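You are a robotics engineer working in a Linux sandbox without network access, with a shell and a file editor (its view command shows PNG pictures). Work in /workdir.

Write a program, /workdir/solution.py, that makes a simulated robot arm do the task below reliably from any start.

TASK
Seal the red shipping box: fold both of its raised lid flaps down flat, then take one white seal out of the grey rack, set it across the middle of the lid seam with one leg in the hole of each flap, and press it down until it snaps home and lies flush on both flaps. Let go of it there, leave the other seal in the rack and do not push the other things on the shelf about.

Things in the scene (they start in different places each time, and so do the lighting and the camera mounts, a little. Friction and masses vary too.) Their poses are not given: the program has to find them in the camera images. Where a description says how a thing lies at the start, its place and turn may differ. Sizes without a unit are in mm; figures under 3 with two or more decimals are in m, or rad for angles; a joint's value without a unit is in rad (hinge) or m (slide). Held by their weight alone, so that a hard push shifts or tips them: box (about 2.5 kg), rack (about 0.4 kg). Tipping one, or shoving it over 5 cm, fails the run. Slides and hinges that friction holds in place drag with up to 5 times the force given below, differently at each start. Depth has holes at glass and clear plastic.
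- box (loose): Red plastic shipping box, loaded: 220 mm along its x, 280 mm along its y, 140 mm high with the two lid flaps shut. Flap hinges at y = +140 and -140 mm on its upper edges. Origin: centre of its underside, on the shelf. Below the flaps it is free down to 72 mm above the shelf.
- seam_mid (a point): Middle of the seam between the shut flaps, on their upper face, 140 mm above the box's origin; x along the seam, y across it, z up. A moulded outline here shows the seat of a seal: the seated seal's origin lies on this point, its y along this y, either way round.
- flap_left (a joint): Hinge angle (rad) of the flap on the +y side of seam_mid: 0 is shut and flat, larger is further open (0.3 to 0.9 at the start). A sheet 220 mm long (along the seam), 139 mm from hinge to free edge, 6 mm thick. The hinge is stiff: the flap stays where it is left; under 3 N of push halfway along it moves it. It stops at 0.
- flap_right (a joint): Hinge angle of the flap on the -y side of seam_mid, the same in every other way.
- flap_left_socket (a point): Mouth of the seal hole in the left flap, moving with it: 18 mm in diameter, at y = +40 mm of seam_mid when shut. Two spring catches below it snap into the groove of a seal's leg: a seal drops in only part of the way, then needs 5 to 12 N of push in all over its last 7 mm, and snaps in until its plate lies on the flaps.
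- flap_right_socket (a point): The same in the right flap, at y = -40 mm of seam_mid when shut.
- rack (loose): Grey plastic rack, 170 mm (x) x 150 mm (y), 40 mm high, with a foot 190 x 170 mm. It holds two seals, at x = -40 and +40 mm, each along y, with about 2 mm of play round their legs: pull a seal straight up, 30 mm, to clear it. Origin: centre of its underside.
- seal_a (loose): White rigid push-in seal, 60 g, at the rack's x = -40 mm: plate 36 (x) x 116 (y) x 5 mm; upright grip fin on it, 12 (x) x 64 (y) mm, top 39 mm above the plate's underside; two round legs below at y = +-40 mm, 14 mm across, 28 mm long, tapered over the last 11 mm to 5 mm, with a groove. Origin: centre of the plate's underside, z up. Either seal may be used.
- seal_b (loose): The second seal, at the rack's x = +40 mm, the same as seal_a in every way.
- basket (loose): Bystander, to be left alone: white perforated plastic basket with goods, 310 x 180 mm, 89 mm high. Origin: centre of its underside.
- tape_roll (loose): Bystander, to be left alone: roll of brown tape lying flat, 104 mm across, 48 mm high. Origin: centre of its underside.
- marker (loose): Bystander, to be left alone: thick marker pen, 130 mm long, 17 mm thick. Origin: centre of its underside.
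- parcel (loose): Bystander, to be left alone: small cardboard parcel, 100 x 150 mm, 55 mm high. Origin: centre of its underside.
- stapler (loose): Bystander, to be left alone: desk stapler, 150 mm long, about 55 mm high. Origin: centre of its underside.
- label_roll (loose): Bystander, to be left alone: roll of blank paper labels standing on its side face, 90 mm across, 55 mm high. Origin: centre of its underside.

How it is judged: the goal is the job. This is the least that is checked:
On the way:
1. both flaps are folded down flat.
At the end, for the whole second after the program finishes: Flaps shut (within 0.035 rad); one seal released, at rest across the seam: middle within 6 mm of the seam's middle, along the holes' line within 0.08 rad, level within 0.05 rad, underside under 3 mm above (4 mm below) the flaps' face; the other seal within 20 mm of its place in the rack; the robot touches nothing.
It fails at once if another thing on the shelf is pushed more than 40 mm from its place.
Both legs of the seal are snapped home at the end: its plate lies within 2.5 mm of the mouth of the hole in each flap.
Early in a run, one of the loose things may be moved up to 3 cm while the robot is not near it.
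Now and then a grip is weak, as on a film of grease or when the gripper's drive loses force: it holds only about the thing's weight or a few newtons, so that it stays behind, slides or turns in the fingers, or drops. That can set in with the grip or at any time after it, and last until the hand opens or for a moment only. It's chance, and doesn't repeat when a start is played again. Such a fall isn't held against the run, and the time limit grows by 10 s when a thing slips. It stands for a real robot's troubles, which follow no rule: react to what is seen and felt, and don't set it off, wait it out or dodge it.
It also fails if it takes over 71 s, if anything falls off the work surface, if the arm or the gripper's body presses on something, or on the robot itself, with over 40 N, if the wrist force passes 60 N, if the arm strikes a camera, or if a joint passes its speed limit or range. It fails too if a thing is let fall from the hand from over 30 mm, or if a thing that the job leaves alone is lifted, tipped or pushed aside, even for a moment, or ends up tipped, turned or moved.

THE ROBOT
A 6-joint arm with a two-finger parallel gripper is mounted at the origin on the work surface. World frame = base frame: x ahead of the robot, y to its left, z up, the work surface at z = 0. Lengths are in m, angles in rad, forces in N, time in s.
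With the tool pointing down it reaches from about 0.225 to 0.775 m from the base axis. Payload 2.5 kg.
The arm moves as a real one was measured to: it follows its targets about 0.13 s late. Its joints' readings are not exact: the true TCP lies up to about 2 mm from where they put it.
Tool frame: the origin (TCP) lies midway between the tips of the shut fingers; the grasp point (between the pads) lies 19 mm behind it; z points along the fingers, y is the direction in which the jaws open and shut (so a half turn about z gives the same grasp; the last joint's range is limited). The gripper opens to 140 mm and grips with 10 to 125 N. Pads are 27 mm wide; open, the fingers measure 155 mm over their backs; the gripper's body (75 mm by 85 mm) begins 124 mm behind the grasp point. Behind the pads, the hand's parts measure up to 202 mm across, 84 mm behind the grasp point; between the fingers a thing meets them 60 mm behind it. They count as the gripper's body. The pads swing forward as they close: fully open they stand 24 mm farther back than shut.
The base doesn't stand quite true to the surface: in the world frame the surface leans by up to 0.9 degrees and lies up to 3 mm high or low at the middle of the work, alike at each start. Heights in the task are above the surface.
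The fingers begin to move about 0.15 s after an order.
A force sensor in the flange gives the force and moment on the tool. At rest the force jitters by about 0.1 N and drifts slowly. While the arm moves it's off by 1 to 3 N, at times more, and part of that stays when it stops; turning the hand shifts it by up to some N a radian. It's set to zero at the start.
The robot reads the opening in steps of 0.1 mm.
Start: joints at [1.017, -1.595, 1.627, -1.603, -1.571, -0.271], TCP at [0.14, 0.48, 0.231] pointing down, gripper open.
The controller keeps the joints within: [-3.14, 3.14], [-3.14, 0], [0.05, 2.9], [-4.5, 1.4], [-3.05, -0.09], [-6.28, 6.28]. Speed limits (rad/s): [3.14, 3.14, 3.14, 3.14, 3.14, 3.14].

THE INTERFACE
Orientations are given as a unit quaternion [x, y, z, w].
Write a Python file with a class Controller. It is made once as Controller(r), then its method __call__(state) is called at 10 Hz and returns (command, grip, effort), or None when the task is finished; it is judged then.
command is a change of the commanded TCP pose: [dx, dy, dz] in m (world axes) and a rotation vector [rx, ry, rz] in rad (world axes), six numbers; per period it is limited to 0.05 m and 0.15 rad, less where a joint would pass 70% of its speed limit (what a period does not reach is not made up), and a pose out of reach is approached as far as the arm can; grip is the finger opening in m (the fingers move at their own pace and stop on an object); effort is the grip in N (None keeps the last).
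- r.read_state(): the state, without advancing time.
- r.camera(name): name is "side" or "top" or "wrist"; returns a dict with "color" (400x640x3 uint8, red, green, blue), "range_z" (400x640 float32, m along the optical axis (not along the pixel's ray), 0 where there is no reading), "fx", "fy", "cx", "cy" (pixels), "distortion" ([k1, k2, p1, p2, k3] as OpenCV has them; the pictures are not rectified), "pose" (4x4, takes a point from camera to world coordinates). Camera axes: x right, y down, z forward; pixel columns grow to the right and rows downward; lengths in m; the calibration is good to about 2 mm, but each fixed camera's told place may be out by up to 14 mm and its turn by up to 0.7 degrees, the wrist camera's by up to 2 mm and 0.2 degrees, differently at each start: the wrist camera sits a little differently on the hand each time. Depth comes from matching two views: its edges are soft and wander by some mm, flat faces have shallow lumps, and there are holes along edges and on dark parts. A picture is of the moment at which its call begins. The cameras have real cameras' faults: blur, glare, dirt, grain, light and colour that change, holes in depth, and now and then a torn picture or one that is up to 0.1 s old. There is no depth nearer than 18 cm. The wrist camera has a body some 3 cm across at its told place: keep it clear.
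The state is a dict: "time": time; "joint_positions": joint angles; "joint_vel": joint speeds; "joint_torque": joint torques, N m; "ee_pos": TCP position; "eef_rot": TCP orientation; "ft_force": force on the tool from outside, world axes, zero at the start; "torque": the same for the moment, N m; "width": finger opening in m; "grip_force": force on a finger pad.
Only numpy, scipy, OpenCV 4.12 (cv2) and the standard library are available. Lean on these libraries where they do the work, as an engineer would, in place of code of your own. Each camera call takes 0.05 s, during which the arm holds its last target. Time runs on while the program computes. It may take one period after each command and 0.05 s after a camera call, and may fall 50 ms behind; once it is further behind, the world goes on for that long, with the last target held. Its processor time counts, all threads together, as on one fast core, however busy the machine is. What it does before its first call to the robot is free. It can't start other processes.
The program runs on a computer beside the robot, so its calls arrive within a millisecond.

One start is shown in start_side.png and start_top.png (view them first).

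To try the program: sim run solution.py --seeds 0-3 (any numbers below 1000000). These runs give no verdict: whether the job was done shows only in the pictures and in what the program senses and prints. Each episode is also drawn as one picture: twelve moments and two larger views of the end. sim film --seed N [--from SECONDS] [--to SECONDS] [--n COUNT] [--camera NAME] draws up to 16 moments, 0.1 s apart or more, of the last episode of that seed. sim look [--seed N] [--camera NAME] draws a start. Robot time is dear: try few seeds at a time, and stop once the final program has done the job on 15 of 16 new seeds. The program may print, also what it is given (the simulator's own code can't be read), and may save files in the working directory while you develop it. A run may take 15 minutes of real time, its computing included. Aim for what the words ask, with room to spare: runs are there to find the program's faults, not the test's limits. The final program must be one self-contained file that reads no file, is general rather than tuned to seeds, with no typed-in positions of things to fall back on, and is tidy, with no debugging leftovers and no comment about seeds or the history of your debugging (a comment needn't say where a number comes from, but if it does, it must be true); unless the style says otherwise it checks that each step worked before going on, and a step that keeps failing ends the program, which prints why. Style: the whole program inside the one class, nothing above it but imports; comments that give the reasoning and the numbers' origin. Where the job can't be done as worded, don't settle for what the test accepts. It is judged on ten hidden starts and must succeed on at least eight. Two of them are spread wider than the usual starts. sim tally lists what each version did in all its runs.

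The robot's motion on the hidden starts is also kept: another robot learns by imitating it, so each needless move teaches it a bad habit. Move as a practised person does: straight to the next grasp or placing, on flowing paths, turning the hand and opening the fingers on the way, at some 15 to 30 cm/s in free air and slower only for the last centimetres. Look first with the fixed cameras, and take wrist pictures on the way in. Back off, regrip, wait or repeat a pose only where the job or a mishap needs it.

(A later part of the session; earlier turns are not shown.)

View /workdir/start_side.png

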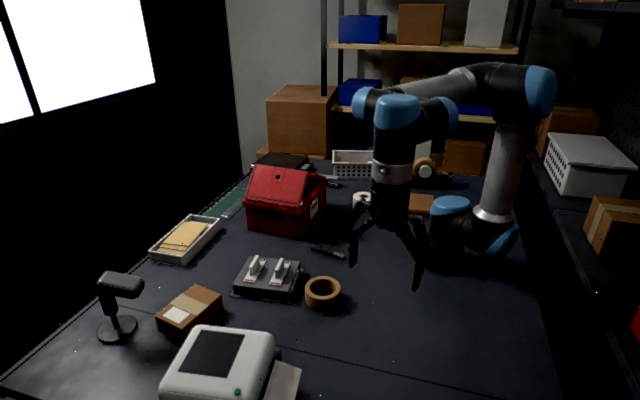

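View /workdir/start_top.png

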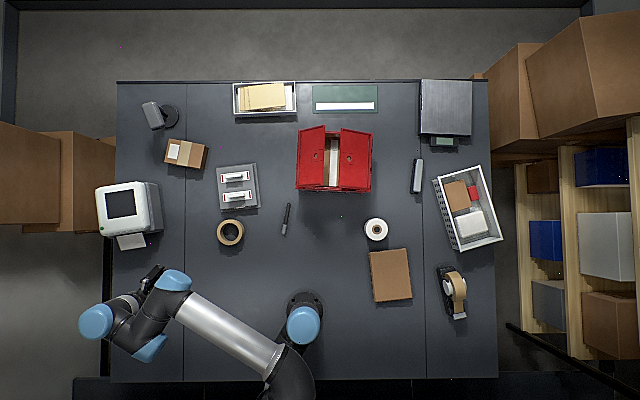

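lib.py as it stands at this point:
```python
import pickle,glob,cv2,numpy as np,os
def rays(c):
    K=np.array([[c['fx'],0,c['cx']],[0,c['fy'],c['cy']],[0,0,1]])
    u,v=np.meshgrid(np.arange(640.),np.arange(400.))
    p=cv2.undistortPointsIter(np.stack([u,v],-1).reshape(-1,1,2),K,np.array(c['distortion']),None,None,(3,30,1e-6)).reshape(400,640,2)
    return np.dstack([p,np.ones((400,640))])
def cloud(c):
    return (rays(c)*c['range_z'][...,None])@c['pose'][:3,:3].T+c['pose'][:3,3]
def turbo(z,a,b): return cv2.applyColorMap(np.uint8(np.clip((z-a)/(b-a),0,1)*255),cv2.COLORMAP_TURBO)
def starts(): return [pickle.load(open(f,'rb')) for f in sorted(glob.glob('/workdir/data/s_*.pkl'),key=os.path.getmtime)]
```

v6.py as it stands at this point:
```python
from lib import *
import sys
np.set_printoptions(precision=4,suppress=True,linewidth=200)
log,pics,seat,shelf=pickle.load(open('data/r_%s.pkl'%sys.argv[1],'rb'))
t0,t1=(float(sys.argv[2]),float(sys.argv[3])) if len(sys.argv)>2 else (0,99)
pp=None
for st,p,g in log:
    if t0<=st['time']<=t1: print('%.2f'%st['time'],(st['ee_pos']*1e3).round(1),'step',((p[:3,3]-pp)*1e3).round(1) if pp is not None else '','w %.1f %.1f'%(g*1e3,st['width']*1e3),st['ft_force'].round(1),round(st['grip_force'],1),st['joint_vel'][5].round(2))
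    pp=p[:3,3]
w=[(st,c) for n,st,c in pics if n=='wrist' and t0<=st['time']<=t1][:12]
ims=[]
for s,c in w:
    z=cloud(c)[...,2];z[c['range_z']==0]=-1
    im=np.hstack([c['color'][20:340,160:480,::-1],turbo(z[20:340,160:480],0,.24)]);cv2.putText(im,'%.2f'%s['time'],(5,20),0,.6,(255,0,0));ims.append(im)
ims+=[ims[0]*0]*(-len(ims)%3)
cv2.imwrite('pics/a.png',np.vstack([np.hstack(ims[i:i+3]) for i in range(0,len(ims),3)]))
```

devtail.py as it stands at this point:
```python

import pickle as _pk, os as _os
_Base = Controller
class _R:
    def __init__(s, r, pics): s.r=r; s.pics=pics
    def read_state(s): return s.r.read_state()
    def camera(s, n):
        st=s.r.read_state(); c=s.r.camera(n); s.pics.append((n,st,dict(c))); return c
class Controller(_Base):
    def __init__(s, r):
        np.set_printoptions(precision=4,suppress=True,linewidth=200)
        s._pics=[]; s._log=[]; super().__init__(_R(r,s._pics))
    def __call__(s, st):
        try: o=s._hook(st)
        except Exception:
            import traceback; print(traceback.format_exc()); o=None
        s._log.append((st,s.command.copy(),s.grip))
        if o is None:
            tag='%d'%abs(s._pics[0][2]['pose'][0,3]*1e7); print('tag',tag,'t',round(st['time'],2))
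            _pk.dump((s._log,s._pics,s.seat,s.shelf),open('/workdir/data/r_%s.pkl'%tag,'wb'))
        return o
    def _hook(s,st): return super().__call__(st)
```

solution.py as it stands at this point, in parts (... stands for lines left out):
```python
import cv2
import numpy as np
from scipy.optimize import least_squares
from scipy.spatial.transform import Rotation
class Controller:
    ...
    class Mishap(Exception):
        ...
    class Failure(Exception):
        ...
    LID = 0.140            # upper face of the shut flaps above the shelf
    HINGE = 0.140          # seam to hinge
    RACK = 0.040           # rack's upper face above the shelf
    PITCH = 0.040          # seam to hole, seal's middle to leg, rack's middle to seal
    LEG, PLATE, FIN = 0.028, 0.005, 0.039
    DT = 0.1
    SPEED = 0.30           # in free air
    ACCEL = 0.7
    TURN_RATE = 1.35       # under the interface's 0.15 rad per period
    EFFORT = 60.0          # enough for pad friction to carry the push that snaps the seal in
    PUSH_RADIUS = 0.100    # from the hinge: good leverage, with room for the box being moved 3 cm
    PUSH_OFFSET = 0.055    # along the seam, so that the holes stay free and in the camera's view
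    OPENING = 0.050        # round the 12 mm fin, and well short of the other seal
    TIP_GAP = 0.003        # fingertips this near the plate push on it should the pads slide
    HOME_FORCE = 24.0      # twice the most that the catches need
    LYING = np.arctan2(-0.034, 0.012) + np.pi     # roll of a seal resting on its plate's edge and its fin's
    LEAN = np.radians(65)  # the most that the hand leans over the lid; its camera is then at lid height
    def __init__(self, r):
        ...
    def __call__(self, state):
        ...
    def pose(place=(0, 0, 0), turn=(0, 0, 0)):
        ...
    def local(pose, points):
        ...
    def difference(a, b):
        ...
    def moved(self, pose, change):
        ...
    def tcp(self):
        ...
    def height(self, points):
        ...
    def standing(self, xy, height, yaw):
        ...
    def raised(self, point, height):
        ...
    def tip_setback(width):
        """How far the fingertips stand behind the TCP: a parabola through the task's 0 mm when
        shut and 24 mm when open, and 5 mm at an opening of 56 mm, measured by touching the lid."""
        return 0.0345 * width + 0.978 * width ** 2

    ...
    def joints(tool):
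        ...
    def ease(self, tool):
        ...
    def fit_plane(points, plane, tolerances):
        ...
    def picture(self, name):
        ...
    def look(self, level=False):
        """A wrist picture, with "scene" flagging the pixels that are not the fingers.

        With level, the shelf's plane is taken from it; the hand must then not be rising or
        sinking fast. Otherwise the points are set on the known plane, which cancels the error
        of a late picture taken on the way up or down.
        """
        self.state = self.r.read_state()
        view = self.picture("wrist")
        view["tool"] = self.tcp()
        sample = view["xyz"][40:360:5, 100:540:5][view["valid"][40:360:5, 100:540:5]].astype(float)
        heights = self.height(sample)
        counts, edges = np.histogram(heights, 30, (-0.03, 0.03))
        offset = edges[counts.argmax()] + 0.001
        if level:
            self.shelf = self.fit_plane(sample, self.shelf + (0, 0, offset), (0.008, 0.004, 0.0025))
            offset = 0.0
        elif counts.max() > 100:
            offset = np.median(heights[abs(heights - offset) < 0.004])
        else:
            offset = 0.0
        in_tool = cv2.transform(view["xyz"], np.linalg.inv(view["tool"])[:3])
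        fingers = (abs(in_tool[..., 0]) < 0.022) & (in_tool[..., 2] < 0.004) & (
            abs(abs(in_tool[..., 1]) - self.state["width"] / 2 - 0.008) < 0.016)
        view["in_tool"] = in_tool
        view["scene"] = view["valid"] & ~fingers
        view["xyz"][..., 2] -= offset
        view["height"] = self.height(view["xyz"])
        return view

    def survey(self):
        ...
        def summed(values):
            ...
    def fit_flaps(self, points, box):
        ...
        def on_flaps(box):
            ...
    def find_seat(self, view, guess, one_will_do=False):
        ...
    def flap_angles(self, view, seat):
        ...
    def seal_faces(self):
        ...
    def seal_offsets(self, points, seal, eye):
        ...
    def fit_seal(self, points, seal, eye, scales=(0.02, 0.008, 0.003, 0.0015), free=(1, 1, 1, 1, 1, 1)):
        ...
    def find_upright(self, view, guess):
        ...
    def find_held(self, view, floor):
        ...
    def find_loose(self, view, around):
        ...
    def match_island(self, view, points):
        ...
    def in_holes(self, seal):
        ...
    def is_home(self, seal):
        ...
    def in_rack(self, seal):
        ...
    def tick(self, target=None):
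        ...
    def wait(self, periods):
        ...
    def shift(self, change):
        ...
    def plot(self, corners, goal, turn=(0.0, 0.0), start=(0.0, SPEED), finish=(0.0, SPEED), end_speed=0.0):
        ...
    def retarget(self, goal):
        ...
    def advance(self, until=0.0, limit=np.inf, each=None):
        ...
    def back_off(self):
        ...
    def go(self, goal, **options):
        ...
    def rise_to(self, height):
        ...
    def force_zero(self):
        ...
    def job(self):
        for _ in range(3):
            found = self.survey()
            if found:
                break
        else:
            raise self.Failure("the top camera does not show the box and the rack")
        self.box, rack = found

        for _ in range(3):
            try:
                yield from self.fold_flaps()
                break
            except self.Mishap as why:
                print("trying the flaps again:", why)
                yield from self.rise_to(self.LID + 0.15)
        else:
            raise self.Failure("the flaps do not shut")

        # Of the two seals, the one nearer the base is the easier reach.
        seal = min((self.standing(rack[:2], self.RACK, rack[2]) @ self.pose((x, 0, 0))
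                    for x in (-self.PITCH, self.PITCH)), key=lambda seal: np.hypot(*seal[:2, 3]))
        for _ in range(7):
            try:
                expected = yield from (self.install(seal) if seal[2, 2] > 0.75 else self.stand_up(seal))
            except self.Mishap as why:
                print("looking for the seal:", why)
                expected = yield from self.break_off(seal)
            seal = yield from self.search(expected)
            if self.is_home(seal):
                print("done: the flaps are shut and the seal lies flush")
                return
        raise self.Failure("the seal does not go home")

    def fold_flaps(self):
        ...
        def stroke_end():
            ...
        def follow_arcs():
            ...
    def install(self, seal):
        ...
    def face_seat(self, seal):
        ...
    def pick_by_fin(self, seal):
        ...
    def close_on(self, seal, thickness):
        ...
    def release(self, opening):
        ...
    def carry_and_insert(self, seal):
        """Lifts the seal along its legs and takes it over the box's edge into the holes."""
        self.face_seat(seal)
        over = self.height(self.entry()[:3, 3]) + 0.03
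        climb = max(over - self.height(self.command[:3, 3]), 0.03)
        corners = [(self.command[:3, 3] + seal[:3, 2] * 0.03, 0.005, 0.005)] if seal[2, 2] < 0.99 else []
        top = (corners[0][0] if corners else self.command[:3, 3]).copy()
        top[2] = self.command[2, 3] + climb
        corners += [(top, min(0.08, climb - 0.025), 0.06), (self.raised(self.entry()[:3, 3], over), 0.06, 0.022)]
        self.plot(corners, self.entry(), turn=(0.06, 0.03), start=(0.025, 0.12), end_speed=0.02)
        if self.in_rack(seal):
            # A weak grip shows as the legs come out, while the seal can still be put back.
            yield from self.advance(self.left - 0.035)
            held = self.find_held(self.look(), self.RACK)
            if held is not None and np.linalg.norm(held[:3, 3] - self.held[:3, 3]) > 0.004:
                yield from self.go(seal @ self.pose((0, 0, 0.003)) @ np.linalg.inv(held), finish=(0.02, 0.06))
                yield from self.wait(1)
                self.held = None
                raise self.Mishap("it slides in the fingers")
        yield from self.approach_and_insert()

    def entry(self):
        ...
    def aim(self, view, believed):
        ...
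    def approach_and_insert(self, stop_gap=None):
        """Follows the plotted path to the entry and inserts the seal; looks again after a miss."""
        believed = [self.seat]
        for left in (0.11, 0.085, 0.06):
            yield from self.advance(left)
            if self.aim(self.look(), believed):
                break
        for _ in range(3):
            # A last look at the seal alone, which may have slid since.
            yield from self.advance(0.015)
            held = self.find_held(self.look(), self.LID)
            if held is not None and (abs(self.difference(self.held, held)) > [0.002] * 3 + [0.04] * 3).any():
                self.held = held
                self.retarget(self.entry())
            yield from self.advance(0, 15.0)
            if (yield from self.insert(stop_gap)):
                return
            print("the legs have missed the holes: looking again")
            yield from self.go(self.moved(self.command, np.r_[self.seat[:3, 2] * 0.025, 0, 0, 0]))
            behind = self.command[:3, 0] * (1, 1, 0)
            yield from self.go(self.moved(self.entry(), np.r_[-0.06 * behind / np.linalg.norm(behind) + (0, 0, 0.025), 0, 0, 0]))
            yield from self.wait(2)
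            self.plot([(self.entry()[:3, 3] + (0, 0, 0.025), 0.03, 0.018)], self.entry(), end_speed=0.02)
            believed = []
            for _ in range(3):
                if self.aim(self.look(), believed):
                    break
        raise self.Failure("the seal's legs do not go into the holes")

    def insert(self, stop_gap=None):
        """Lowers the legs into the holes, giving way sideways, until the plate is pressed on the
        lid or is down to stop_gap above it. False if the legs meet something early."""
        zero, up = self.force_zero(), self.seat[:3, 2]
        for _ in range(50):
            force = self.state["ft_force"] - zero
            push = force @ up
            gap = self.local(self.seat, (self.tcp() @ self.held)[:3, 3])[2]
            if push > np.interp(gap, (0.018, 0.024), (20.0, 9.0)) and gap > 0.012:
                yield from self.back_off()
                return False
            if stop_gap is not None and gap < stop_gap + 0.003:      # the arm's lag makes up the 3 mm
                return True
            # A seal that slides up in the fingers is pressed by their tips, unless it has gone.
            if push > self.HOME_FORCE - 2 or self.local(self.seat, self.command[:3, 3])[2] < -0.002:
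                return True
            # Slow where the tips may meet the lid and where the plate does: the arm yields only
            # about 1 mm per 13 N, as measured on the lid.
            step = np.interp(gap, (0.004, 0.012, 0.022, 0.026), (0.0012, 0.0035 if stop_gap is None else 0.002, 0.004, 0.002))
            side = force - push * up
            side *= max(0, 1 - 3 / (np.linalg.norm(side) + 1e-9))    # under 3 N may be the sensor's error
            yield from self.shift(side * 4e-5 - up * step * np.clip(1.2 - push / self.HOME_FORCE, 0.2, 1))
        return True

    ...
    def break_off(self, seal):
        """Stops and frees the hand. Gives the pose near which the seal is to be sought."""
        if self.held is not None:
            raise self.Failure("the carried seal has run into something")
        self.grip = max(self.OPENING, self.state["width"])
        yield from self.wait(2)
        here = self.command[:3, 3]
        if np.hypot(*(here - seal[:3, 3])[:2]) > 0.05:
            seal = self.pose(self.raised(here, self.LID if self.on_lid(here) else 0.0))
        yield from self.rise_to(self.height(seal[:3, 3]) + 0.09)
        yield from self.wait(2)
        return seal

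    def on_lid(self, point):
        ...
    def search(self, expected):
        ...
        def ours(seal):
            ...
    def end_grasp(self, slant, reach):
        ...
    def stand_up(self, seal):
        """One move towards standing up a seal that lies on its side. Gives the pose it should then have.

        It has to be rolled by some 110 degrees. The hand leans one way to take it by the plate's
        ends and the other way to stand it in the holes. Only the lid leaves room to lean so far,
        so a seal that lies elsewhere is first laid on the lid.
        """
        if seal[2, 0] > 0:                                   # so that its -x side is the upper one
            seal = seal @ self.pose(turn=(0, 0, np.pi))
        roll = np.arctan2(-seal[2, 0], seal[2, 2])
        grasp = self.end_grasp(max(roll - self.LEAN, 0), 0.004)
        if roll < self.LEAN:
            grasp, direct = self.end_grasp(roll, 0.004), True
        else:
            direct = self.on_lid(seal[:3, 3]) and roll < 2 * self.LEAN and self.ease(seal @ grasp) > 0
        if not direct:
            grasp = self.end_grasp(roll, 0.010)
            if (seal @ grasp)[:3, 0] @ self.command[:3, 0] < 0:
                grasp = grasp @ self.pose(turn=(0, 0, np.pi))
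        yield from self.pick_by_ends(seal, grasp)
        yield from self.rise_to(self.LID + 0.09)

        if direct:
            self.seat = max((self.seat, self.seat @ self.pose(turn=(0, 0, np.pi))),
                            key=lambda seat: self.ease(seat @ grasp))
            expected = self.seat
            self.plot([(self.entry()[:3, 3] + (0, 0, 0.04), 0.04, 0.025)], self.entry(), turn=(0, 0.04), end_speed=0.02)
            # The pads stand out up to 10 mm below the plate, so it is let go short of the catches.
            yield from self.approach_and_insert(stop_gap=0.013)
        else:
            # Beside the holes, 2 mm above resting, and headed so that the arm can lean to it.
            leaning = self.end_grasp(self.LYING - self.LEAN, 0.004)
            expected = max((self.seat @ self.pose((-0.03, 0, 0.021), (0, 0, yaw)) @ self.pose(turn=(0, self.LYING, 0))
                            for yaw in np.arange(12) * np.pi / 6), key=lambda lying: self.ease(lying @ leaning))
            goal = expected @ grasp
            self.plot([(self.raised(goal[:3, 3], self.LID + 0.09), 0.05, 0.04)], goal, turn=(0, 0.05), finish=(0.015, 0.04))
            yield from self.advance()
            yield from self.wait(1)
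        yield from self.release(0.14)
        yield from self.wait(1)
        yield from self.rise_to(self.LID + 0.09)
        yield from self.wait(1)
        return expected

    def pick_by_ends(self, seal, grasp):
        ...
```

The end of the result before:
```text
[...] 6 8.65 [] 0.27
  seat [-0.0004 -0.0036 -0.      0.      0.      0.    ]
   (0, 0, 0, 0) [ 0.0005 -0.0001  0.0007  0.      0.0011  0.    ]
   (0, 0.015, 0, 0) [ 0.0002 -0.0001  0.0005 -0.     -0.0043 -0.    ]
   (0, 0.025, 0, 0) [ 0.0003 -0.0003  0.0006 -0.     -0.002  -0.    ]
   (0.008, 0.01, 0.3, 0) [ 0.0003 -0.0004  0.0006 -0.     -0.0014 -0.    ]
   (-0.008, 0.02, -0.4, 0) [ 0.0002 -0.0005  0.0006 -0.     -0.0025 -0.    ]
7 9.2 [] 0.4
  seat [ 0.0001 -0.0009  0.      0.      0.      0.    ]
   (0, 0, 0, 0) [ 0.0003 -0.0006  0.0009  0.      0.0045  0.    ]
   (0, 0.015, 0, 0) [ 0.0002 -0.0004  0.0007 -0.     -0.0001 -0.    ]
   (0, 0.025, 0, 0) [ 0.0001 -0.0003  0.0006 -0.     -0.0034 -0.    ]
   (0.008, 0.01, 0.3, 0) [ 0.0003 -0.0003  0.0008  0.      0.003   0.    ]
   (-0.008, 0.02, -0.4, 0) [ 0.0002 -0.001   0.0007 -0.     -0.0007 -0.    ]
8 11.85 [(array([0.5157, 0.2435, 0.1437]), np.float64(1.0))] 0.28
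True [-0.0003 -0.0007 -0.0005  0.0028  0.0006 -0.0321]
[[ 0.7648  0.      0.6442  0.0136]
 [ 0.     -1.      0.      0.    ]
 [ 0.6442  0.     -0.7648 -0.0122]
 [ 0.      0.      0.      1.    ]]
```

```bash
cd /workdir; cat > p.py <<'E'
def patch(pairs,f='/workdir/solution.py'):
    s=open(f).read()
    for a,b in pairs:
        assert s.count(a)==1,(s.count(a),a)
        s=s.replace(a,b)
    open(f,'w').write(s)
E
cat > e2.py <<'E'
from p import patch
s=open('solution.py').read()
old=s[s.index('    def aim('):s.index('    def insert(')]
new='''    def aim(self, believed):
        """Corrects the path for the seal's pose in the hand and, if the picture agrees with one of
        the believed seats, for the mean of the two. A lone differing picture may be late or torn."""
        view = self.look()
        held, seat = self.find_held(view, self.LID), self.find_seat(view, self.seat, one_will_do=True)
        agreeing = []
        if seat is not None:
            agreeing = [old for old in believed if np.linalg.norm((seat - old)[:3, 3]) < 0.005]
            believed.append(seat)
        if agreeing:
            self.seat = self.moved(seat, self.difference(seat, agreeing[-1]) / 2)
        if held is not None:
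            self.held = held
        self.retarget(self.entry())
        return bool(agreeing)

    def aim_from_rest(self):
        """Goes to where the camera sees the holes past the seal, and plots the way in from there."""
        ahead = self.entry()[:3, 0] * (1, 1, 0)
        station = self.moved(self.entry(), np.r_[-0.06 * ahead[:2] / np.linalg.norm(ahead), 0.035, 0, 0, 0])
        self.plot([(self.raised(self.command[:3, 3], self.height(station[:3, 3])), 0.015, 0.03)], station)
        yield from self.advance()
        yield from self.wait(2)
        self.plot([(self.entry()[:3, 3] + (0, 0, 0.035), 0.04, 0.025)], self.entry(), end_speed=0.02)
        believed = []
        for _ in range(3):
            if self.aim(believed):
                break

    def enter(self, stop_gap=None):
        """Finishes the plotted path to the entry and inserts the seal; aims afresh after a miss."""
        for attempt in range(3):
            if attempt:
                print("the legs have missed the holes: looking again")
                yield from self.aim_from_rest()
            # A last look at the seal alone, which may have slid since.
            yield from self.advance(0.015)
            held = self.find_held(self.look(), self.LID)
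            if held is not None and (abs(self.difference(self.held, held)) > [0.002] * 3 + [0.04] * 3).any():
                self.held = held
                self.retarget(self.entry())
            yield from self.advance()
            if (yield from self.insert(stop_gap)):
                return
        raise self.Failure("the seal's legs do not go into the holes")

'''
patch([(old,new),
('''        yield from self.approach_and_insert()
''','''        believed = [self.seat]
        for left in (0.10, 0.075, 0.05):
            yield from self.advance(left)
            if self.aim(believed):
                break
        yield from self.enter()
'''),
('''            self.plot([(self.entry()[:3, 3] + (0, 0, 0.04), 0.04, 0.025)], self.entry(), turn=(0, 0.04), end_speed=0.02)
''','''            yield from self.aim_from_rest()
'''),
("self.approach_and_insert(stop_gap","self.enter(stop_gap"),
('''        if self.held is not None:
            raise self.Failure("the carried seal has run into something")
''',''),
('''        self.plot([(self.raised(self.command[:3, 3], self.height(station[:3, 3])), 0.015, 0.03)], station)
''','''        over = max(self.height(station[:3, 3]), self.height(self.command[:3, 3]))
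        self.plot([(self.raised(self.command[:3, 3], over), 0.015, 0.03)], station)
'''),
])
E
python3 e2.py; cat > devtail.py <<'E'

import pickle as _pk, os as _os
_Base = Controller
class _R:
    def __init__(s, r, pics): s.r=r; s.pics=pics
    def read_state(s): return s.r.read_state()
    def camera(s, n):
        st=s.r.read_state(); c=s.r.camera(n); s.pics.append((n,st,dict(c))); return c
class Controller(_Base):
    def __init__(s, r):
        np.set_printoptions(precision=1,suppress=True,linewidth=200)
        s._pics=[]; s._log=[]; super().__init__(_R(r,s._pics))
    def __call__(s, st):
        try: o=s._hook(st)
        except Exception:
            import traceback; print(traceback.format_exc()); o=None
        s._log.append((st,s.command.copy(),s.grip))
        if o is None:
            tag='%d'%abs(s._pics[0][2]['pose'][0,3]*1e7); print('tag',tag,'t',round(st['time'],2))
            _pk.dump((s._log,s._pics,s.seat,s.shelf),open('/workdir/data/r_%s.pkl'%tag,'wb'))
        return o
    def _hook(s,st): return super().__call__(st)
    def _p(s,n,a,b): print('  %.2f'%s.state['time'],n,None if b is None else s.difference(a,b)*1e3)
    def fit_flaps(s,p,b):
        o=super().fit_flaps(p,b); print('  %.2f box'%s.state['time'],None if o is None else o*1e3); return o
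    def find_seat(s,v,g,one_will_do=False):
        o=super().find_seat(v,g,one_will_do); s._p('seat',g,o); return o
    def flap_angles(s,v,g):
        o=super().flap_angles(v,g); print('  flaps',o*1e3,'touch %.1f'%(1e3*(s.height(s.tcp()[:3,3])-s.LID+s.tip_setback(.08))),'F',[round(f[2]) for f in s.forces]); return o
    def find_upright(s,v,g):
        o=super().find_upright(v,g); s._p('upright',g,o); return o
    def find_held(s,v,f):
        o=super().find_held(v,f); s._p('held',s.held,o); return o
    def find_loose(s,v,a):
        o=super().find_loose(v,a); print('  %.2f loose'%s.state['time'],[(x[:3,3]*1e3,np.degrees(np.arccos(x[2,2])).round(),x[:3,1]*100) for x in o]); return o
    def insert(s,g=None):
        n=len(s._log);z=s.force_zero();o=yield from super().insert(g)
        F=np.array([l[0]['ft_force']-z for l in s._log[n:]]+[s.state['ft_force']-z]);print('  insert',o,'Fz',F[:,2].round().astype(int),'side',np.hypot(F[:,0],F[:,1]).round().astype(int)); return o
E
cat solution.py devtail.py > dev.py; time sim run dev.py --seeds 2-5
```

```text
seed 2: ran (14.1 s)
  peaks (forces smoothed over 0.04 s; joint_speed as a share of its limit): {'wrist_N': 26.76, 'joint_speed': 0.59}
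  printed:
      0.00 box [ 632.9 -188.9 -235.3  710.6  511. ]
      2.75 box [ 635.6 -180.1 -244.1  708.9  535.8]
      3.20 box [ 635.3 -180.4 -245.6  711.5  535.1]
      4.65 seat [ 1.9 -0.4  0.  -0.   0.   2.8]
      flaps [-0.8 -1.3] touch 1.0 F [3, 3, 16, 15]
      6.50 upright [-12.5  -3.5   0.    4.2  -0.3  42.5]
      6.75 upright [-0.   0.4 -0.1 -1.6  0.1  6.1]
      8.10 held [-0.1  1.9 -1.5 -0.  -2.8 -0. ]
      9.75 held [-0.   0.7 -1.5 -0.  -3.6 -0. ]
      9.75 seat [ 0.2  2.2 -0.   0.  -0.  -0.1]
      10.10 held [ 0.4  1.  -0.1 -0.  -3.1 -0. ]
      insert True Fz [-1 -1  0  0 -1  0  0  0 -1  1  9  9  4 -1 15 24] side [1 1 1 1 1 0 1 1 1 1 1 1 1 4 4 8]
      12.75 upright [-0.1 -1.1 -1.1  2.  -0.5  1.6]
    done: the flaps are shut and the seal lies flush
    tag 3561137 t 12.75
seed 3: ran (12.9 s)
  peaks (forces smoothed over 0.04 s; joint_speed as a share of its limit): {'wrist_N': 29.27, 'joint_speed': 0.59}
  printed:
      0.00 box [541.2 163.6  32.8 701.  730. ]
      1.65 box [560.2 164.   50.6 695.8 731.1]
      2.20 box [562.1 163.4  51.6 698.3 729.5]
      3.55 seat [ 1.  -0.3  0.  -0.   0.   2.2]
      flaps [-1.2 -1.3] touch 1.0 F [8, 8, 18, 17]
      5.50 upright [-3.1 13.2  0.1 -3.5 -0.  43.1]
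      5.75 upright [-0.1  0.4 -0.2  0.5 -0.  -3.6]
      7.00 held [ 0.9  0.9  0.1  0.   1.1 -0. ]
      8.55 held [ 0.7  1.1  0.1 -0.  -0.3  0. ]
      8.55 seat [ 0.  -0.3  0.   0.  -0.  -3.4]
      9.00 held [ 0.2 -0.4 -0.  -0.  -2.2  0. ]
      insert True Fz [ 0  0  0  0  0  1  0  1  0  5 13  4 -2 15 26] side [ 1  1  1  0  0  0  0  0  1  1  1  0  2  4 10]
      11.55 upright [ 0.5 -0.2  0.1 -2.1 -0.1 -7.1]
    done: the flaps are shut and the seal lies flush
    tag 3682185 t 11.55
seed 4: ran (16.21 s, 0.11 s of it while the program computed)
  peaks (forces smoothed over 0.04 s; joint_speed as a share of its limit): {'wrist_N': 29.34, 'joint_speed': 0.6}
  printed:
      0.00 box [ 618.4  -91.2 -256.9  859.5  408.6]
      2.56 box [ 626.5  -91.4 -246.2  858.9  412.3]
      3.01 box [ 644.8 -101.  -246.3  861.9  410.4]
      4.46 seat [ 0.7 -0.9  0.   0.  -0.  -1.5]
      flaps [-0.8 -2.5] touch 2.8 F [7, 7, 16, 14]
      6.21 upright [ 9.8 -8.2  0.1  1.5  0.3 74.7]
      6.46 upright [-1.3  0.1 -0.  -0.1 -0.   3.3]
      7.71 held [-0.1  0.6 23.8 -0.  -2.1  0. ]
    looking for the seal: the seal has slipped out of the fingers
      8.76 upright [ 8.8 -8.4  0.  -1.   0.2 78.2]
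      10.31 held [-0.4  0.4 -0.3 -0.  -0.  -0. ]
      11.86 held [-0.4  0.7 -0.2  0.   1.   0. ]
      11.86 seat [-1.1  0.4 -0.   0.  -0.  -2.8]
      12.21 held [ 0.2  0.4 -0.   0.   1.3  0. ]
      insert True Fz [-1 -1  0  0  0  0  0 -1  0  1  6  7  1  8 19 26] side [ 0  1  1  1  1  1  1  0  1  3  3  3  3  6 10 13]
      14.86 upright [ 0.8  0.  -0.2 -1.1  0.3  0.6]
    done: the flaps are shut and the seal lies flush
    tag 3404900 t 14.86
seed 5: ran (12.35 s)
  peaks (forces smoothed over 0.04 s; joint_speed as a share of its limit): {'wrist_N': 34.69, 'joint_speed': 0.58}
  printed:
      0.00 box [ 451.5  278.7 -136.8  595.8  714.9]
      1.45 box [ 448.   277.2 -129.1  598.8  712.6]
      1.90 box [ 450.5  276.5 -128.2  599.8  712.8]
      3.25 seat [-0.7  0.1 -0.   0.  -0.  -3.2]
      flaps [-1.3 -1.7] touch 1.9 F [9, 9, 30, 29]
      5.10 upright [ 5.1 -6.5  0.2 -1.1  0.1 70.9]
      5.35 upright [-0.9  0.2 -0.2 -1.6  0.1 -6.2]
      6.60 held [-0.1  1.8  1.   0.   4.5 -0. ]
      7.95 held [-8.9  5.3  1.   0.   3.8 -0. ]
      7.95 seat [-25.1  13.   -0.3  -0.1   0.    4.5]
      8.10 held [ 9.1 -4.1  0.1  0.   0.8 -0. ]
      8.10 seat [-25.1  14.1  -0.3  -0.1   0.    4.3]
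      8.55 held [-0.2  0.2 -0.1 -0.  -1.6  0. ]
      insert True Fz [ 0  0  0  0  0  1  0  0  2  4 13  3 -1 14 27] side [ 0  1  1  1  1  1  0  1  2  4  5  5  3 10 16]
      11.00 upright [ -1.7   0.2  -0.1   3.8  -0.5 -18.5]
    done: the flaps are shut and the seal lies flush
    tag 3519850 t 11.0
seed 2 drawn, picture: /workdir/pics/film_15_2.png
seed 3 drawn, picture: /workdir/pics/film_15_3.png
seed 4 drawn, picture: /workdir/pics/film_15_4.png
seed 5 drawn, picture: /workdir/pics/film_15_5.png
4 run

real	3m54.978s
user	0m0.113s
sys	0m0.027s
```

```bash
cd /workdir; cat > t3.py <<'E'
from lib import *
from scipy.spatial.transform import Rotation as Rot
np.set_printoptions(precision=1,suppress=True,linewidth=200)
for f in glob.glob('data/r_*.pkl'):
    pics=pickle.load(open(f,'rb'))[1]
    M=np.array([Rot.from_quat(st['eef_rot']).inv().apply(c['pose'][:3,3]-st['ee_pos']) for n,st,c in pics if n=='wrist'])*1e3
    print(f,np.linalg.norm(M-np.median(M,0),axis=1))
E
python3 t3.py
cat > e3.py <<'E'
from p import patch
patch([('''        self.state = self.r.read_state()
        view = self.picture("wrist")
        view["tool"] = self.tcp()
''','''        view = self.picture("wrist")
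        view["tool"] = view["pose"] @ self.mount             # where the hand was, even if the picture is late
'''),
('''sinking fast. Otherwise the points are set on the known plane, which cancels the error
        of a late picture taken on the way up or down.''','''sinking fast. Otherwise the points are set on the known plane, so that heights agree
        from one picture to the next.'''),
('''        self.box, rack = found
''','''        self.box, rack = found
        self.mount = np.linalg.inv(self.picture("wrist")["pose"]) @ self.tcp()
'''),
('''a parabola through the task's 0 mm when
        shut and 24 mm when open, and 5 mm at an opening of 56 mm, measured by touching the lid."""
        return 0.0345 * width + 0.978 * width ** 2''','''they swing on an arc, taken as a
        parabola through the task's 24 mm when fully open."""
        return 0.024 * (width / 0.14) ** 2'''),
])
E
python3 e3.py
cat > drop.txt <<'E'

_Dev=Controller
class Controller(_Dev):
    _n=0; _open=0
    def _hook(s,st):
        o=super()._hook(st)
        if o is not None and s.held is not None and s._n==0 and s.slot is not None:
            p=np.array(st['ee_pos']); a=np.hypot(*(p-s.slot[:3,3])[:2]); b=np.hypot(*(p-s.seat[:3,3])[:2])
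            if COND: s._n=1; s._open=2; print('  DROP',round(st['time'],2),p*1e3)
        if s._open>0 and o is not None:
            s._open-=1; o=(o[0],.025,o[2])
        return o
E
for k in "A a>0.015" "B b<0.16"; do set -- $k; cat solution.py devtail.py drop.txt | sed "s/COND/$2/" > drop$1.py; done
sim run dropA.py --seeds 1-1 & sim run dropB.py --seeds 3-3; wait
```

```text
data/r_3404900.pkl [ 0.   0.   0.   0.  13.4  0.   0.   0.   0.   0.   0. ]
data/r_3561137.pkl [ 0.  13.   0.   0.   0.   0.   0.   0.   3.2]
data/r_3377926.pkl [24.  0.  0.  0.  0.  0.  0.  0.]
data/r_3653167.pkl [0. 0. 0. 0. 0. 0. 0. 0.]
data/r_3682185.pkl [0. 0. 0. 0. 0. 0. 0. 0. 0.]
data/r_3519850.pkl [0.  0.  0.  0.  0.  0.  9.9 0.  0.  0. ]
seed 1: ran (9.95 s)
  peaks (forces smoothed over 0.04 s; joint_speed as a share of its limit): {'wrist_N': 32.14, 'joint_speed': 0.56}
  printed:
      0.00 box [482.2 275.3 279.1 509.6 424.7]
      1.40 box [493.3 254.4 268.7 540.1 416.5]
      1.95 box [494.7 254.1 271.4 541.3 419. ]
      3.40 seat [ 22.9 -10.1   0.3  -0.    0.    0.1]
      flaps [-1.5 -0.1] touch -1.4 F [9, 9, 28, 27]
      5.45 upright [  9.5 -23.5   0.3   0.3   0.   15.1]
      5.80 upright [-0.1 -0.5 -0.1 -4.3 -0.1  5.5]
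      7.05 held [-0.   0.1  0.7  0.   0.6 -0. ]
      DROP 7.6 [ 478.2 -228.6  192.3]
    looking for the seal: the seal has slipped out of the fingers
      8.60 upright None
      8.60 loose [(array([497.4,  31.4,  21.9]), np.float64(110.0), array([-35.6, -93.4,  -0.4])), (array([ 557.7, -244.3,   45.5]), np.float64(1.0), array([   2.6, -100. ,    0.2]))]
    giving up: the seal has fallen where the fingers cannot get round it
    tag 3377926 t 8.6
seed 1 drawn, picture: /workdir/pics/film_17_1.png
1 run
seed 3: ran (26.45 s, 0.05 s of it while the program computed)
  peaks (forces smoothed over 0.04 s; joint_speed as a share of its limit): {'wrist_N': 20.02, 'joint_speed': 0.59}
  printed:
      0.00 box [541.2 163.6  32.8 701.  730. ]
      1.70 box [560.5 164.   49.9 696.  730.7]
      2.25 box [564.1 163.4  50.8 699.3 728.6]
      3.70 seat [-1.  -0.  -0.   0.  -0.  -0.7]
      flaps [-1.4 -1.7] touch -0.1 F [7, 8, 16, 15]
      5.65 upright [-2.6 13.2  0.  -2.1 -0.  54.6]
      5.90 upright [ 0.1  0.4 -0.  -2.8 -0.1 -3.6]
      7.15 held [ 0.7  1.2 -0.  -0.  -0.   0. ]
      DROP 8.6 [565.8  27.  212.7]
      8.70 held [ 0.7  1.5 -0.   0.   1.1 -0. ]
      8.70 seat [ 0.1 -0.2  0.   0.  -0.  -3.8]
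    looking for the seal: the seal has slipped out of the fingers
      10.15 upright None
      10.15 loose []
      11.10 upright None
      11.10 loose [(array([611.6,  96.2, 162.6]), np.float64(108.0), array([  3.9, -99.9,   0.2]))]
      18.25 loose [(array([531.5, 163.1, 161.6]), np.float64(108.0), array([-83.9, -54.4,  -1.4]))]
    giving up: the pose is out of the arm's reach
    tag 3682185 t 25.15
seed 3 drawn, picture: /workdir/pics/film_16_3.png
1 run
```

View /workdir/pics/film_17_1.png

View /workdir/pics/film_16_3.png

```bash
cd /workdir; python3 v6.py 3682185 9 30 | awk 'NR%3==0'
```

View /workdir/pics/a.png

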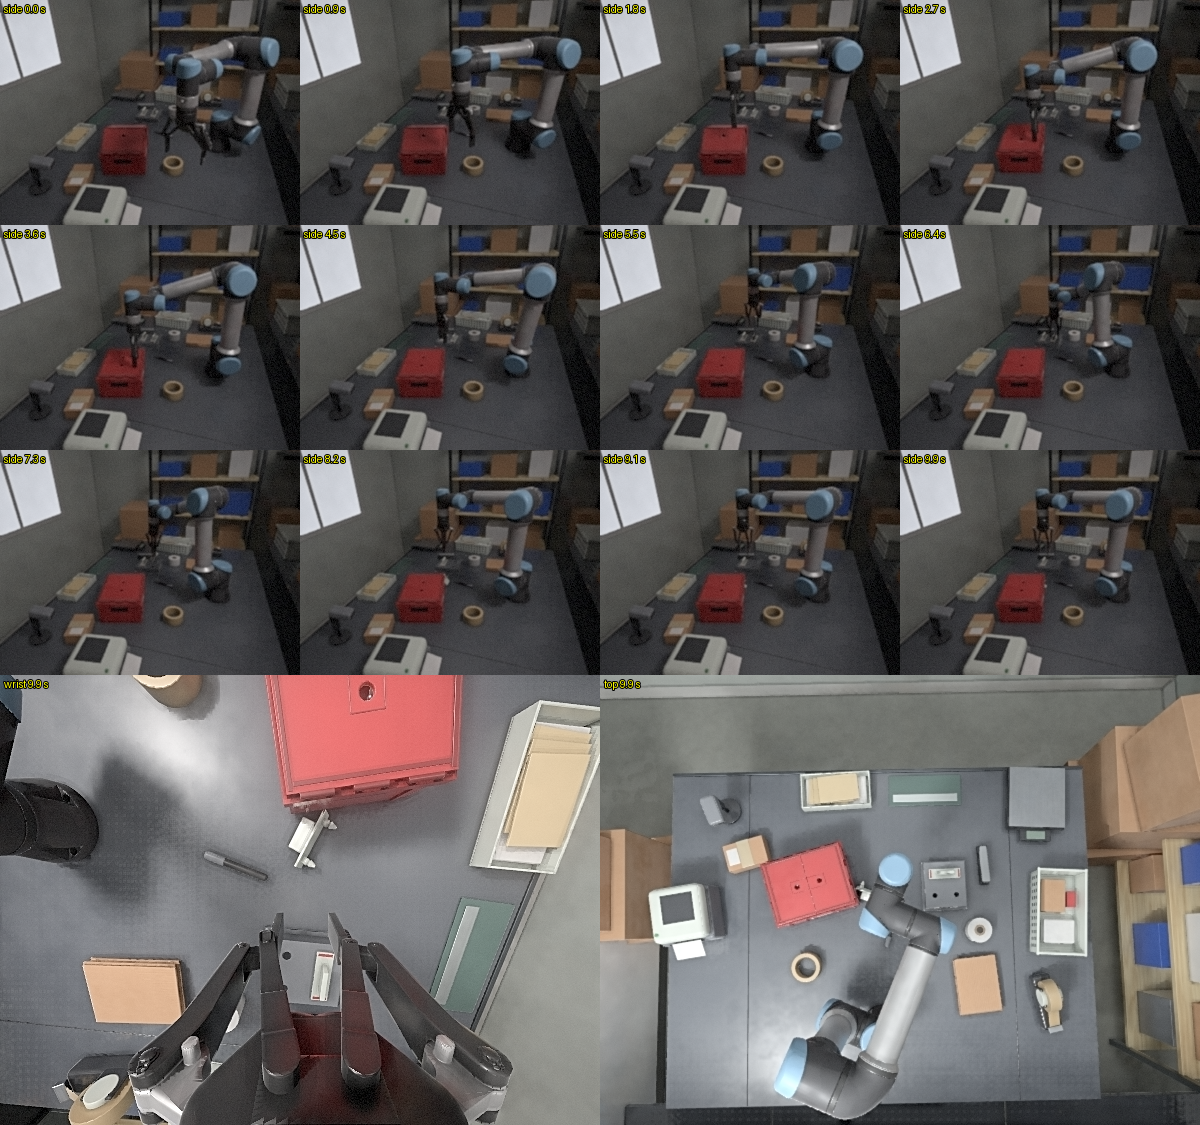

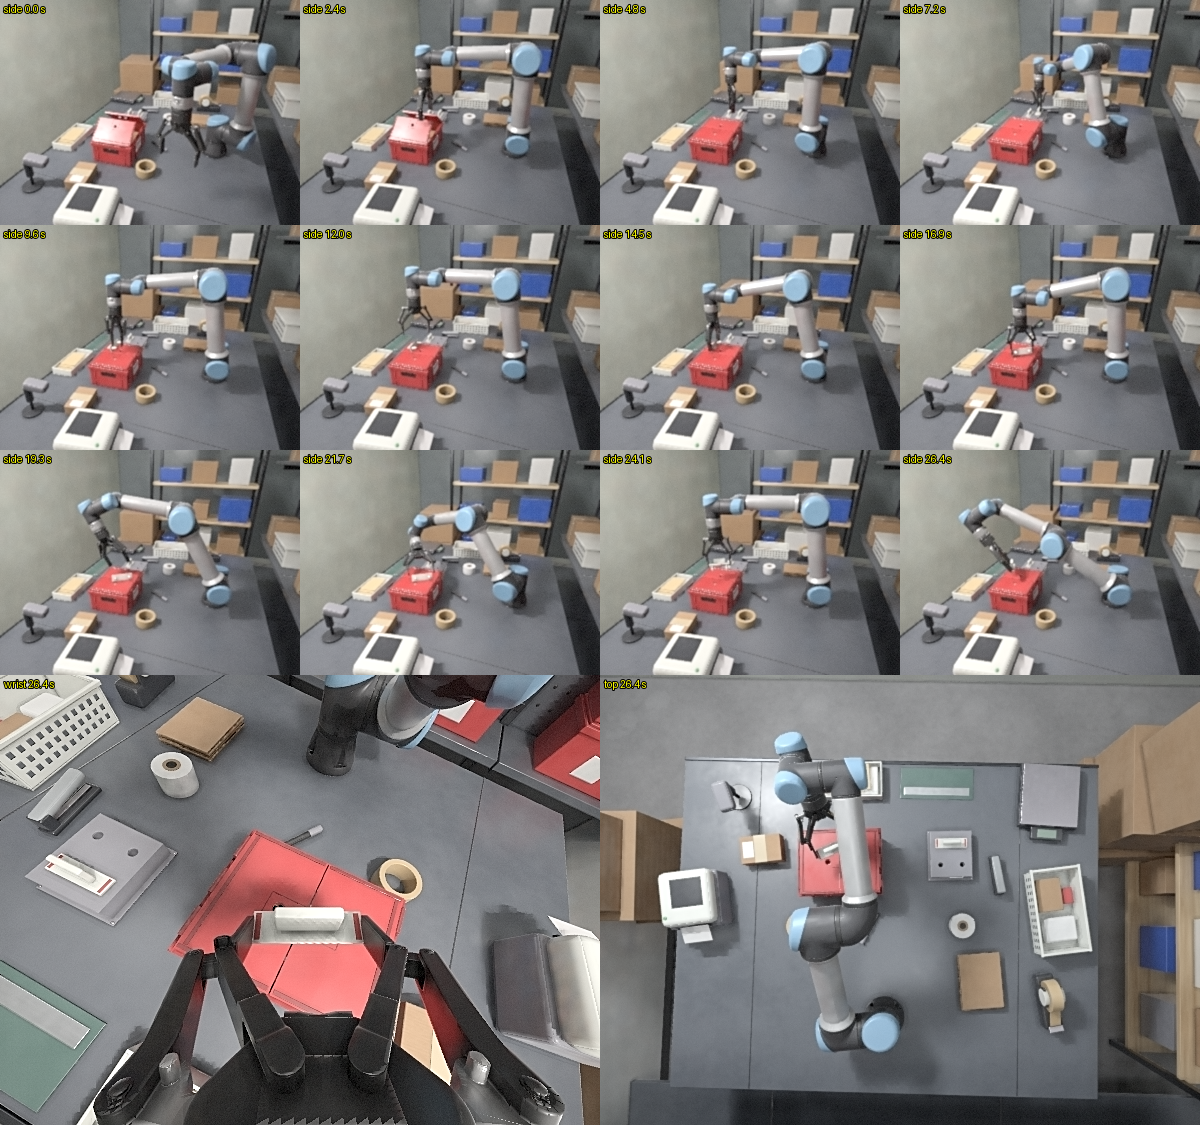

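```text
9.25 [559.4 160.6 192.6] step [0. 0. 0.] w 50.0 0.0 [-0.8  0.6 -0.9] 0.0 0.06
9.55 [559.2 162.6 193.6] step [ 0.   0.  15.8] w 50.0 49.9 [-0.5 -0.5 -0.9] 0.0 0.0
9.85 [559.7 162.6 227. ] step [0. 0. 0.] w 50.0 50.1 [-0.2 -0.5  0.4] 0.0 -0.0
10.15 [559.5 162.6 233.5] step [ 0.  -0.2  3.5] w 140.0 50.1 [-0.2  0.1 -0.7] 0.0 -0.0
10.50 [559.5 160.1 244.8] step [ 0.4 -8.5  5.6] w 140.0 84.9 [-1.4  0.4  0.5] 0.0 -0.06
10.80 [560.8 137.  261.7] step [ 0.1 -2.8  0. ] w 140.0 140.1 [-0.9  0.5 -0.1] 0.0 -0.18
11.10 [561.4 122.9 263.6] step [ 0.1 -0.1 -3.5] w 140.0 140.1 [-0.1 -0.1 -0.6] 0.0 -0.01
11.45 [564.2 121.4 251.5] step [ 7.9 -3.8 -6.1] w 140.0 140.1 [-1.8  0.8 -0.1] 0.0 -0.03
11.75 [580.7 113.2 232.5] step [ 2.7 -1.3 -0.9] w 140.0 140.1 [ 0.1  0.  -1.5] 0.0 -1.27
12.05 [589.6 108.9 229.1] step [ 2.8 -1.3 -0.6] w 140.0 140.1 [-1.2 -0.5 -1. ] 0.0 -1.36
12.35 [597.9 104.8 227.4] step [ 2.8 -1.3 -0.5] w 140.0 140.1 [-1.4  0.4 -0.4] 0.0 -1.36
12.65 [606.7 100.6 225.9] step [ 3.8 -1.8 -0.6] w 140.0 140.1 [-2.  -0.9  0. ] 0.0 -1.34
12.95 [615.2  96.4 223.8] step [  0.    0.  -10.5] w 140.0 140.1 [-1.1 -0.2 -0.6] 0.0 -0.07
13.25 [615.7  96.3 195.7] step [ 0.   0.  -8.3] w 140.0 140.1 [-2.6 -1.1 -0.7] 0.0 -0.0
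13.55 [615.4  96.3 165.5] step [ 0.  0. -5.] w 140.0 140.1 [-2.1 -0.6 -1. ] 0.0 -0.0
13.85 [615.4  96.3 150.2] step [ 0.  0. -5.] w 140.0 140.1 [-1.9 -1.5 -0.5] 0.0 0.0
14.15 [615.4  96.3 136.5] step [0. 0. 0.] w 0.0 140.1 [-2.5 -0.5 -0.6] 0.0 -0.0
14.45 [615.7  96.3 135.7] step [0.  0.  3.5] w 0.0 113.1 [-4.  -0.4  7.3] 65.8 -0.0
14.75 [615.2  96.3 148.5] step [ 0.   0.  24.1] w 0.0 112.9 [-2.   0.7 -2.4] 68.1 -0.0
15.05 [615.8  96.3 207.2] step [0.  0.  7.3] w 0.0 112.9 [-2.9 -1.8 -0.7] 68.0 -0.0
15.35 [615.   96.7 233.5] step [-8.3  6.4 -0.1] w 0.0 112.9 [-1.3 -0.7 -1.4] 68.0 0.03
15.65 [593.6 113.  233.9] step [-10.4   7.9  -0.2] w 0.0 112.9 [ 0.3  0.3 -0.1] 68.0 1.25
15.95 [562.2 137.1 232.2] step [-8.7  6.7 -6.9] w 0.0 112.9 [-0.6 -0.2 -0.9] 68.0 1.46
16.25 [537.6 156.1 210.7] step [  0.    0.  -20.4] w 0.0 112.9 [-1.   0.   1.5] 68.0 1.12
16.55 [533.1 159.2 161. ] step [ 0.  0. -4.] w 0.0 112.9 [-0.6 -0.2 -2.3] 68.1 0.03
16.85 [533.1 159.2 143.4] step [ 0.   0.  -2.3] w 0.0 112.9 [-0.8  0.2 -1.7] 68.1 0.0
17.15 [533.1 159.2 136.7] step [0. 0. 0.] w 140.0 112.9 [-0.5  0.1 -0.9] 68.1 0.0
17.45 [533.1 159.2 138. ] step [ 0.   0.  10.5] w 140.0 140.1 [-0.5  0.1 -1. ] 0.0 -0.0
17.75 [533.2 159.1 167.5] step [ 0.   0.  20.3] w 140.0 140.1 [ 0.1 -0.6 -1.4] 0.0 0.01
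18.05 [533.5 159.3 222.8] step [0.  0.  0.6] w 140.0 140.1 [-1.3 -0.3 -0.1] 0.0 0.02
18.45 [533.  159.6 233. ] step [-2.5  4.3 -2.7] w 140.0 140.1 [-0.1 -0.3 -0.5] 0.0 0.03
18.75 [528.7 166.6 228.9] step [-0.2  0.4 -0.2] w 140.0 140.1 [-1.5  0.2 -1.2] 0.0 1.21
19.05 [528.2 168.4 227.7] step [-0.2  0.3 -0.2] w 140.0 140.1 [-0.5  0.6 -0.5] 0.0 1.18
19.35 [527.6 169.3 227. ] step [-0.2  0.3 -0.2] w 140.0 140.1 [-1.  -0.9 -0.5] 0.0 1.05
19.65 [526.9 170.2 226.3] step [-0.2  0.3 -0.2] w 140.0 140.1 [0.8 0.2 0.2] 0.0 0.95
19.95 [526.  171.1 225.5] step [-0.2  0.3 -0.2] w 140.0 140.1 [-1.4 -0.6 -1.3] 0.0 0.9
20.25 [525.5 172.  224.9] step [-0.2  0.3 -0.2] w 140.0 140.1 [ 0.3 -1.8 -1.6] 0.0 0.88
20.55 [525.1 172.9 224.6] step [-0.2  0.4 -0.2] w 140.0 140.1 [ 0.5 -1.8 -0.6] 0.0 0.93
20.85 [524.6 174.1 223.9] step [-0.3  0.4 -0.3] w 140.0 140.1 [-0.1 -2.3 -0.8] 0.0 1.02
21.15 [523.6 175.3 219. ] step [  0.    0.  -14.5] w 140.0 140.1 [-1.1 -1.6  0. ] 0.0 0.04
21.45 [523.5 175.5 188.5] step [ 0.  0. -5.] w 140.0 140.1 [-1.3 -0.9 -1.2] 0.0 -0.0
21.75 [523.6 175.5 172.2] step [ 0.  0. -5.] w 140.0 140.1 [-1.4 -1.1 -0.7] 0.0 -0.0
22.05 [523.6 175.5 157.3] step [ 0.   0.  -0.3] w 140.0 140.1 [-0.3 -1.2 -1.9] 0.0 0.0
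22.35 [523.6 175.5 151.7] step [0. 0. 0.] w 0.0 130.1 [-1.1 -1.1 -0.8] 0.0 0.0
22.65 [523.5 175.5 155.9] step [ 0.   0.  15.7] w 0.0 112.2 [-0.6 -1.9 -1.9] 67.6 0.0
22.95 [523.5 175.2 187.8] step [0.  0.  4.3] w 0.0 112.2 [-0.1 -3.2 -1.1] 67.6 0.72
23.25 [522.5 175.6 203.8] step [0.  0.  4.3] w 0.0 112.2 [-0.  -1.6 -1.5] 67.7 0.91
23.55 [522.5 175.4 216.5] step [0.  0.  7.1] w 0.0 112.2 [ 0.4 -2.  -0.4] 67.8 0.82
23.85 [523.7 176.1 231.9] step [ 8.2 -1.  -3.4] w 0.0 112.2 [-1.7 -1.  -0.7] 67.8 0.15
24.15 [539.3 173.5 226.6] step [ 3.9 -0.5 -1.6] w 0.0 112.2 [-1.9 -2.4 -1. ] 67.8 1.4
24.45 [552.1 172.2 221.4] step [ 3.9 -0.5 -1.6] w 0.0 112.2 [-1.5 -2.8 -0.4] 67.8 1.38
24.75 [564.  170.9 216.7] step [ 3.9 -0.5 -1.6] w 0.0 112.2 [-0.9 -1.6 -0.3] 67.8 1.29
25.05 [576.  169.6 212.1] step [ 3.6 -0.4 -1.5] w 0.0 112.2 [-0.5  0.6  0.3] 67.8 1.19
```

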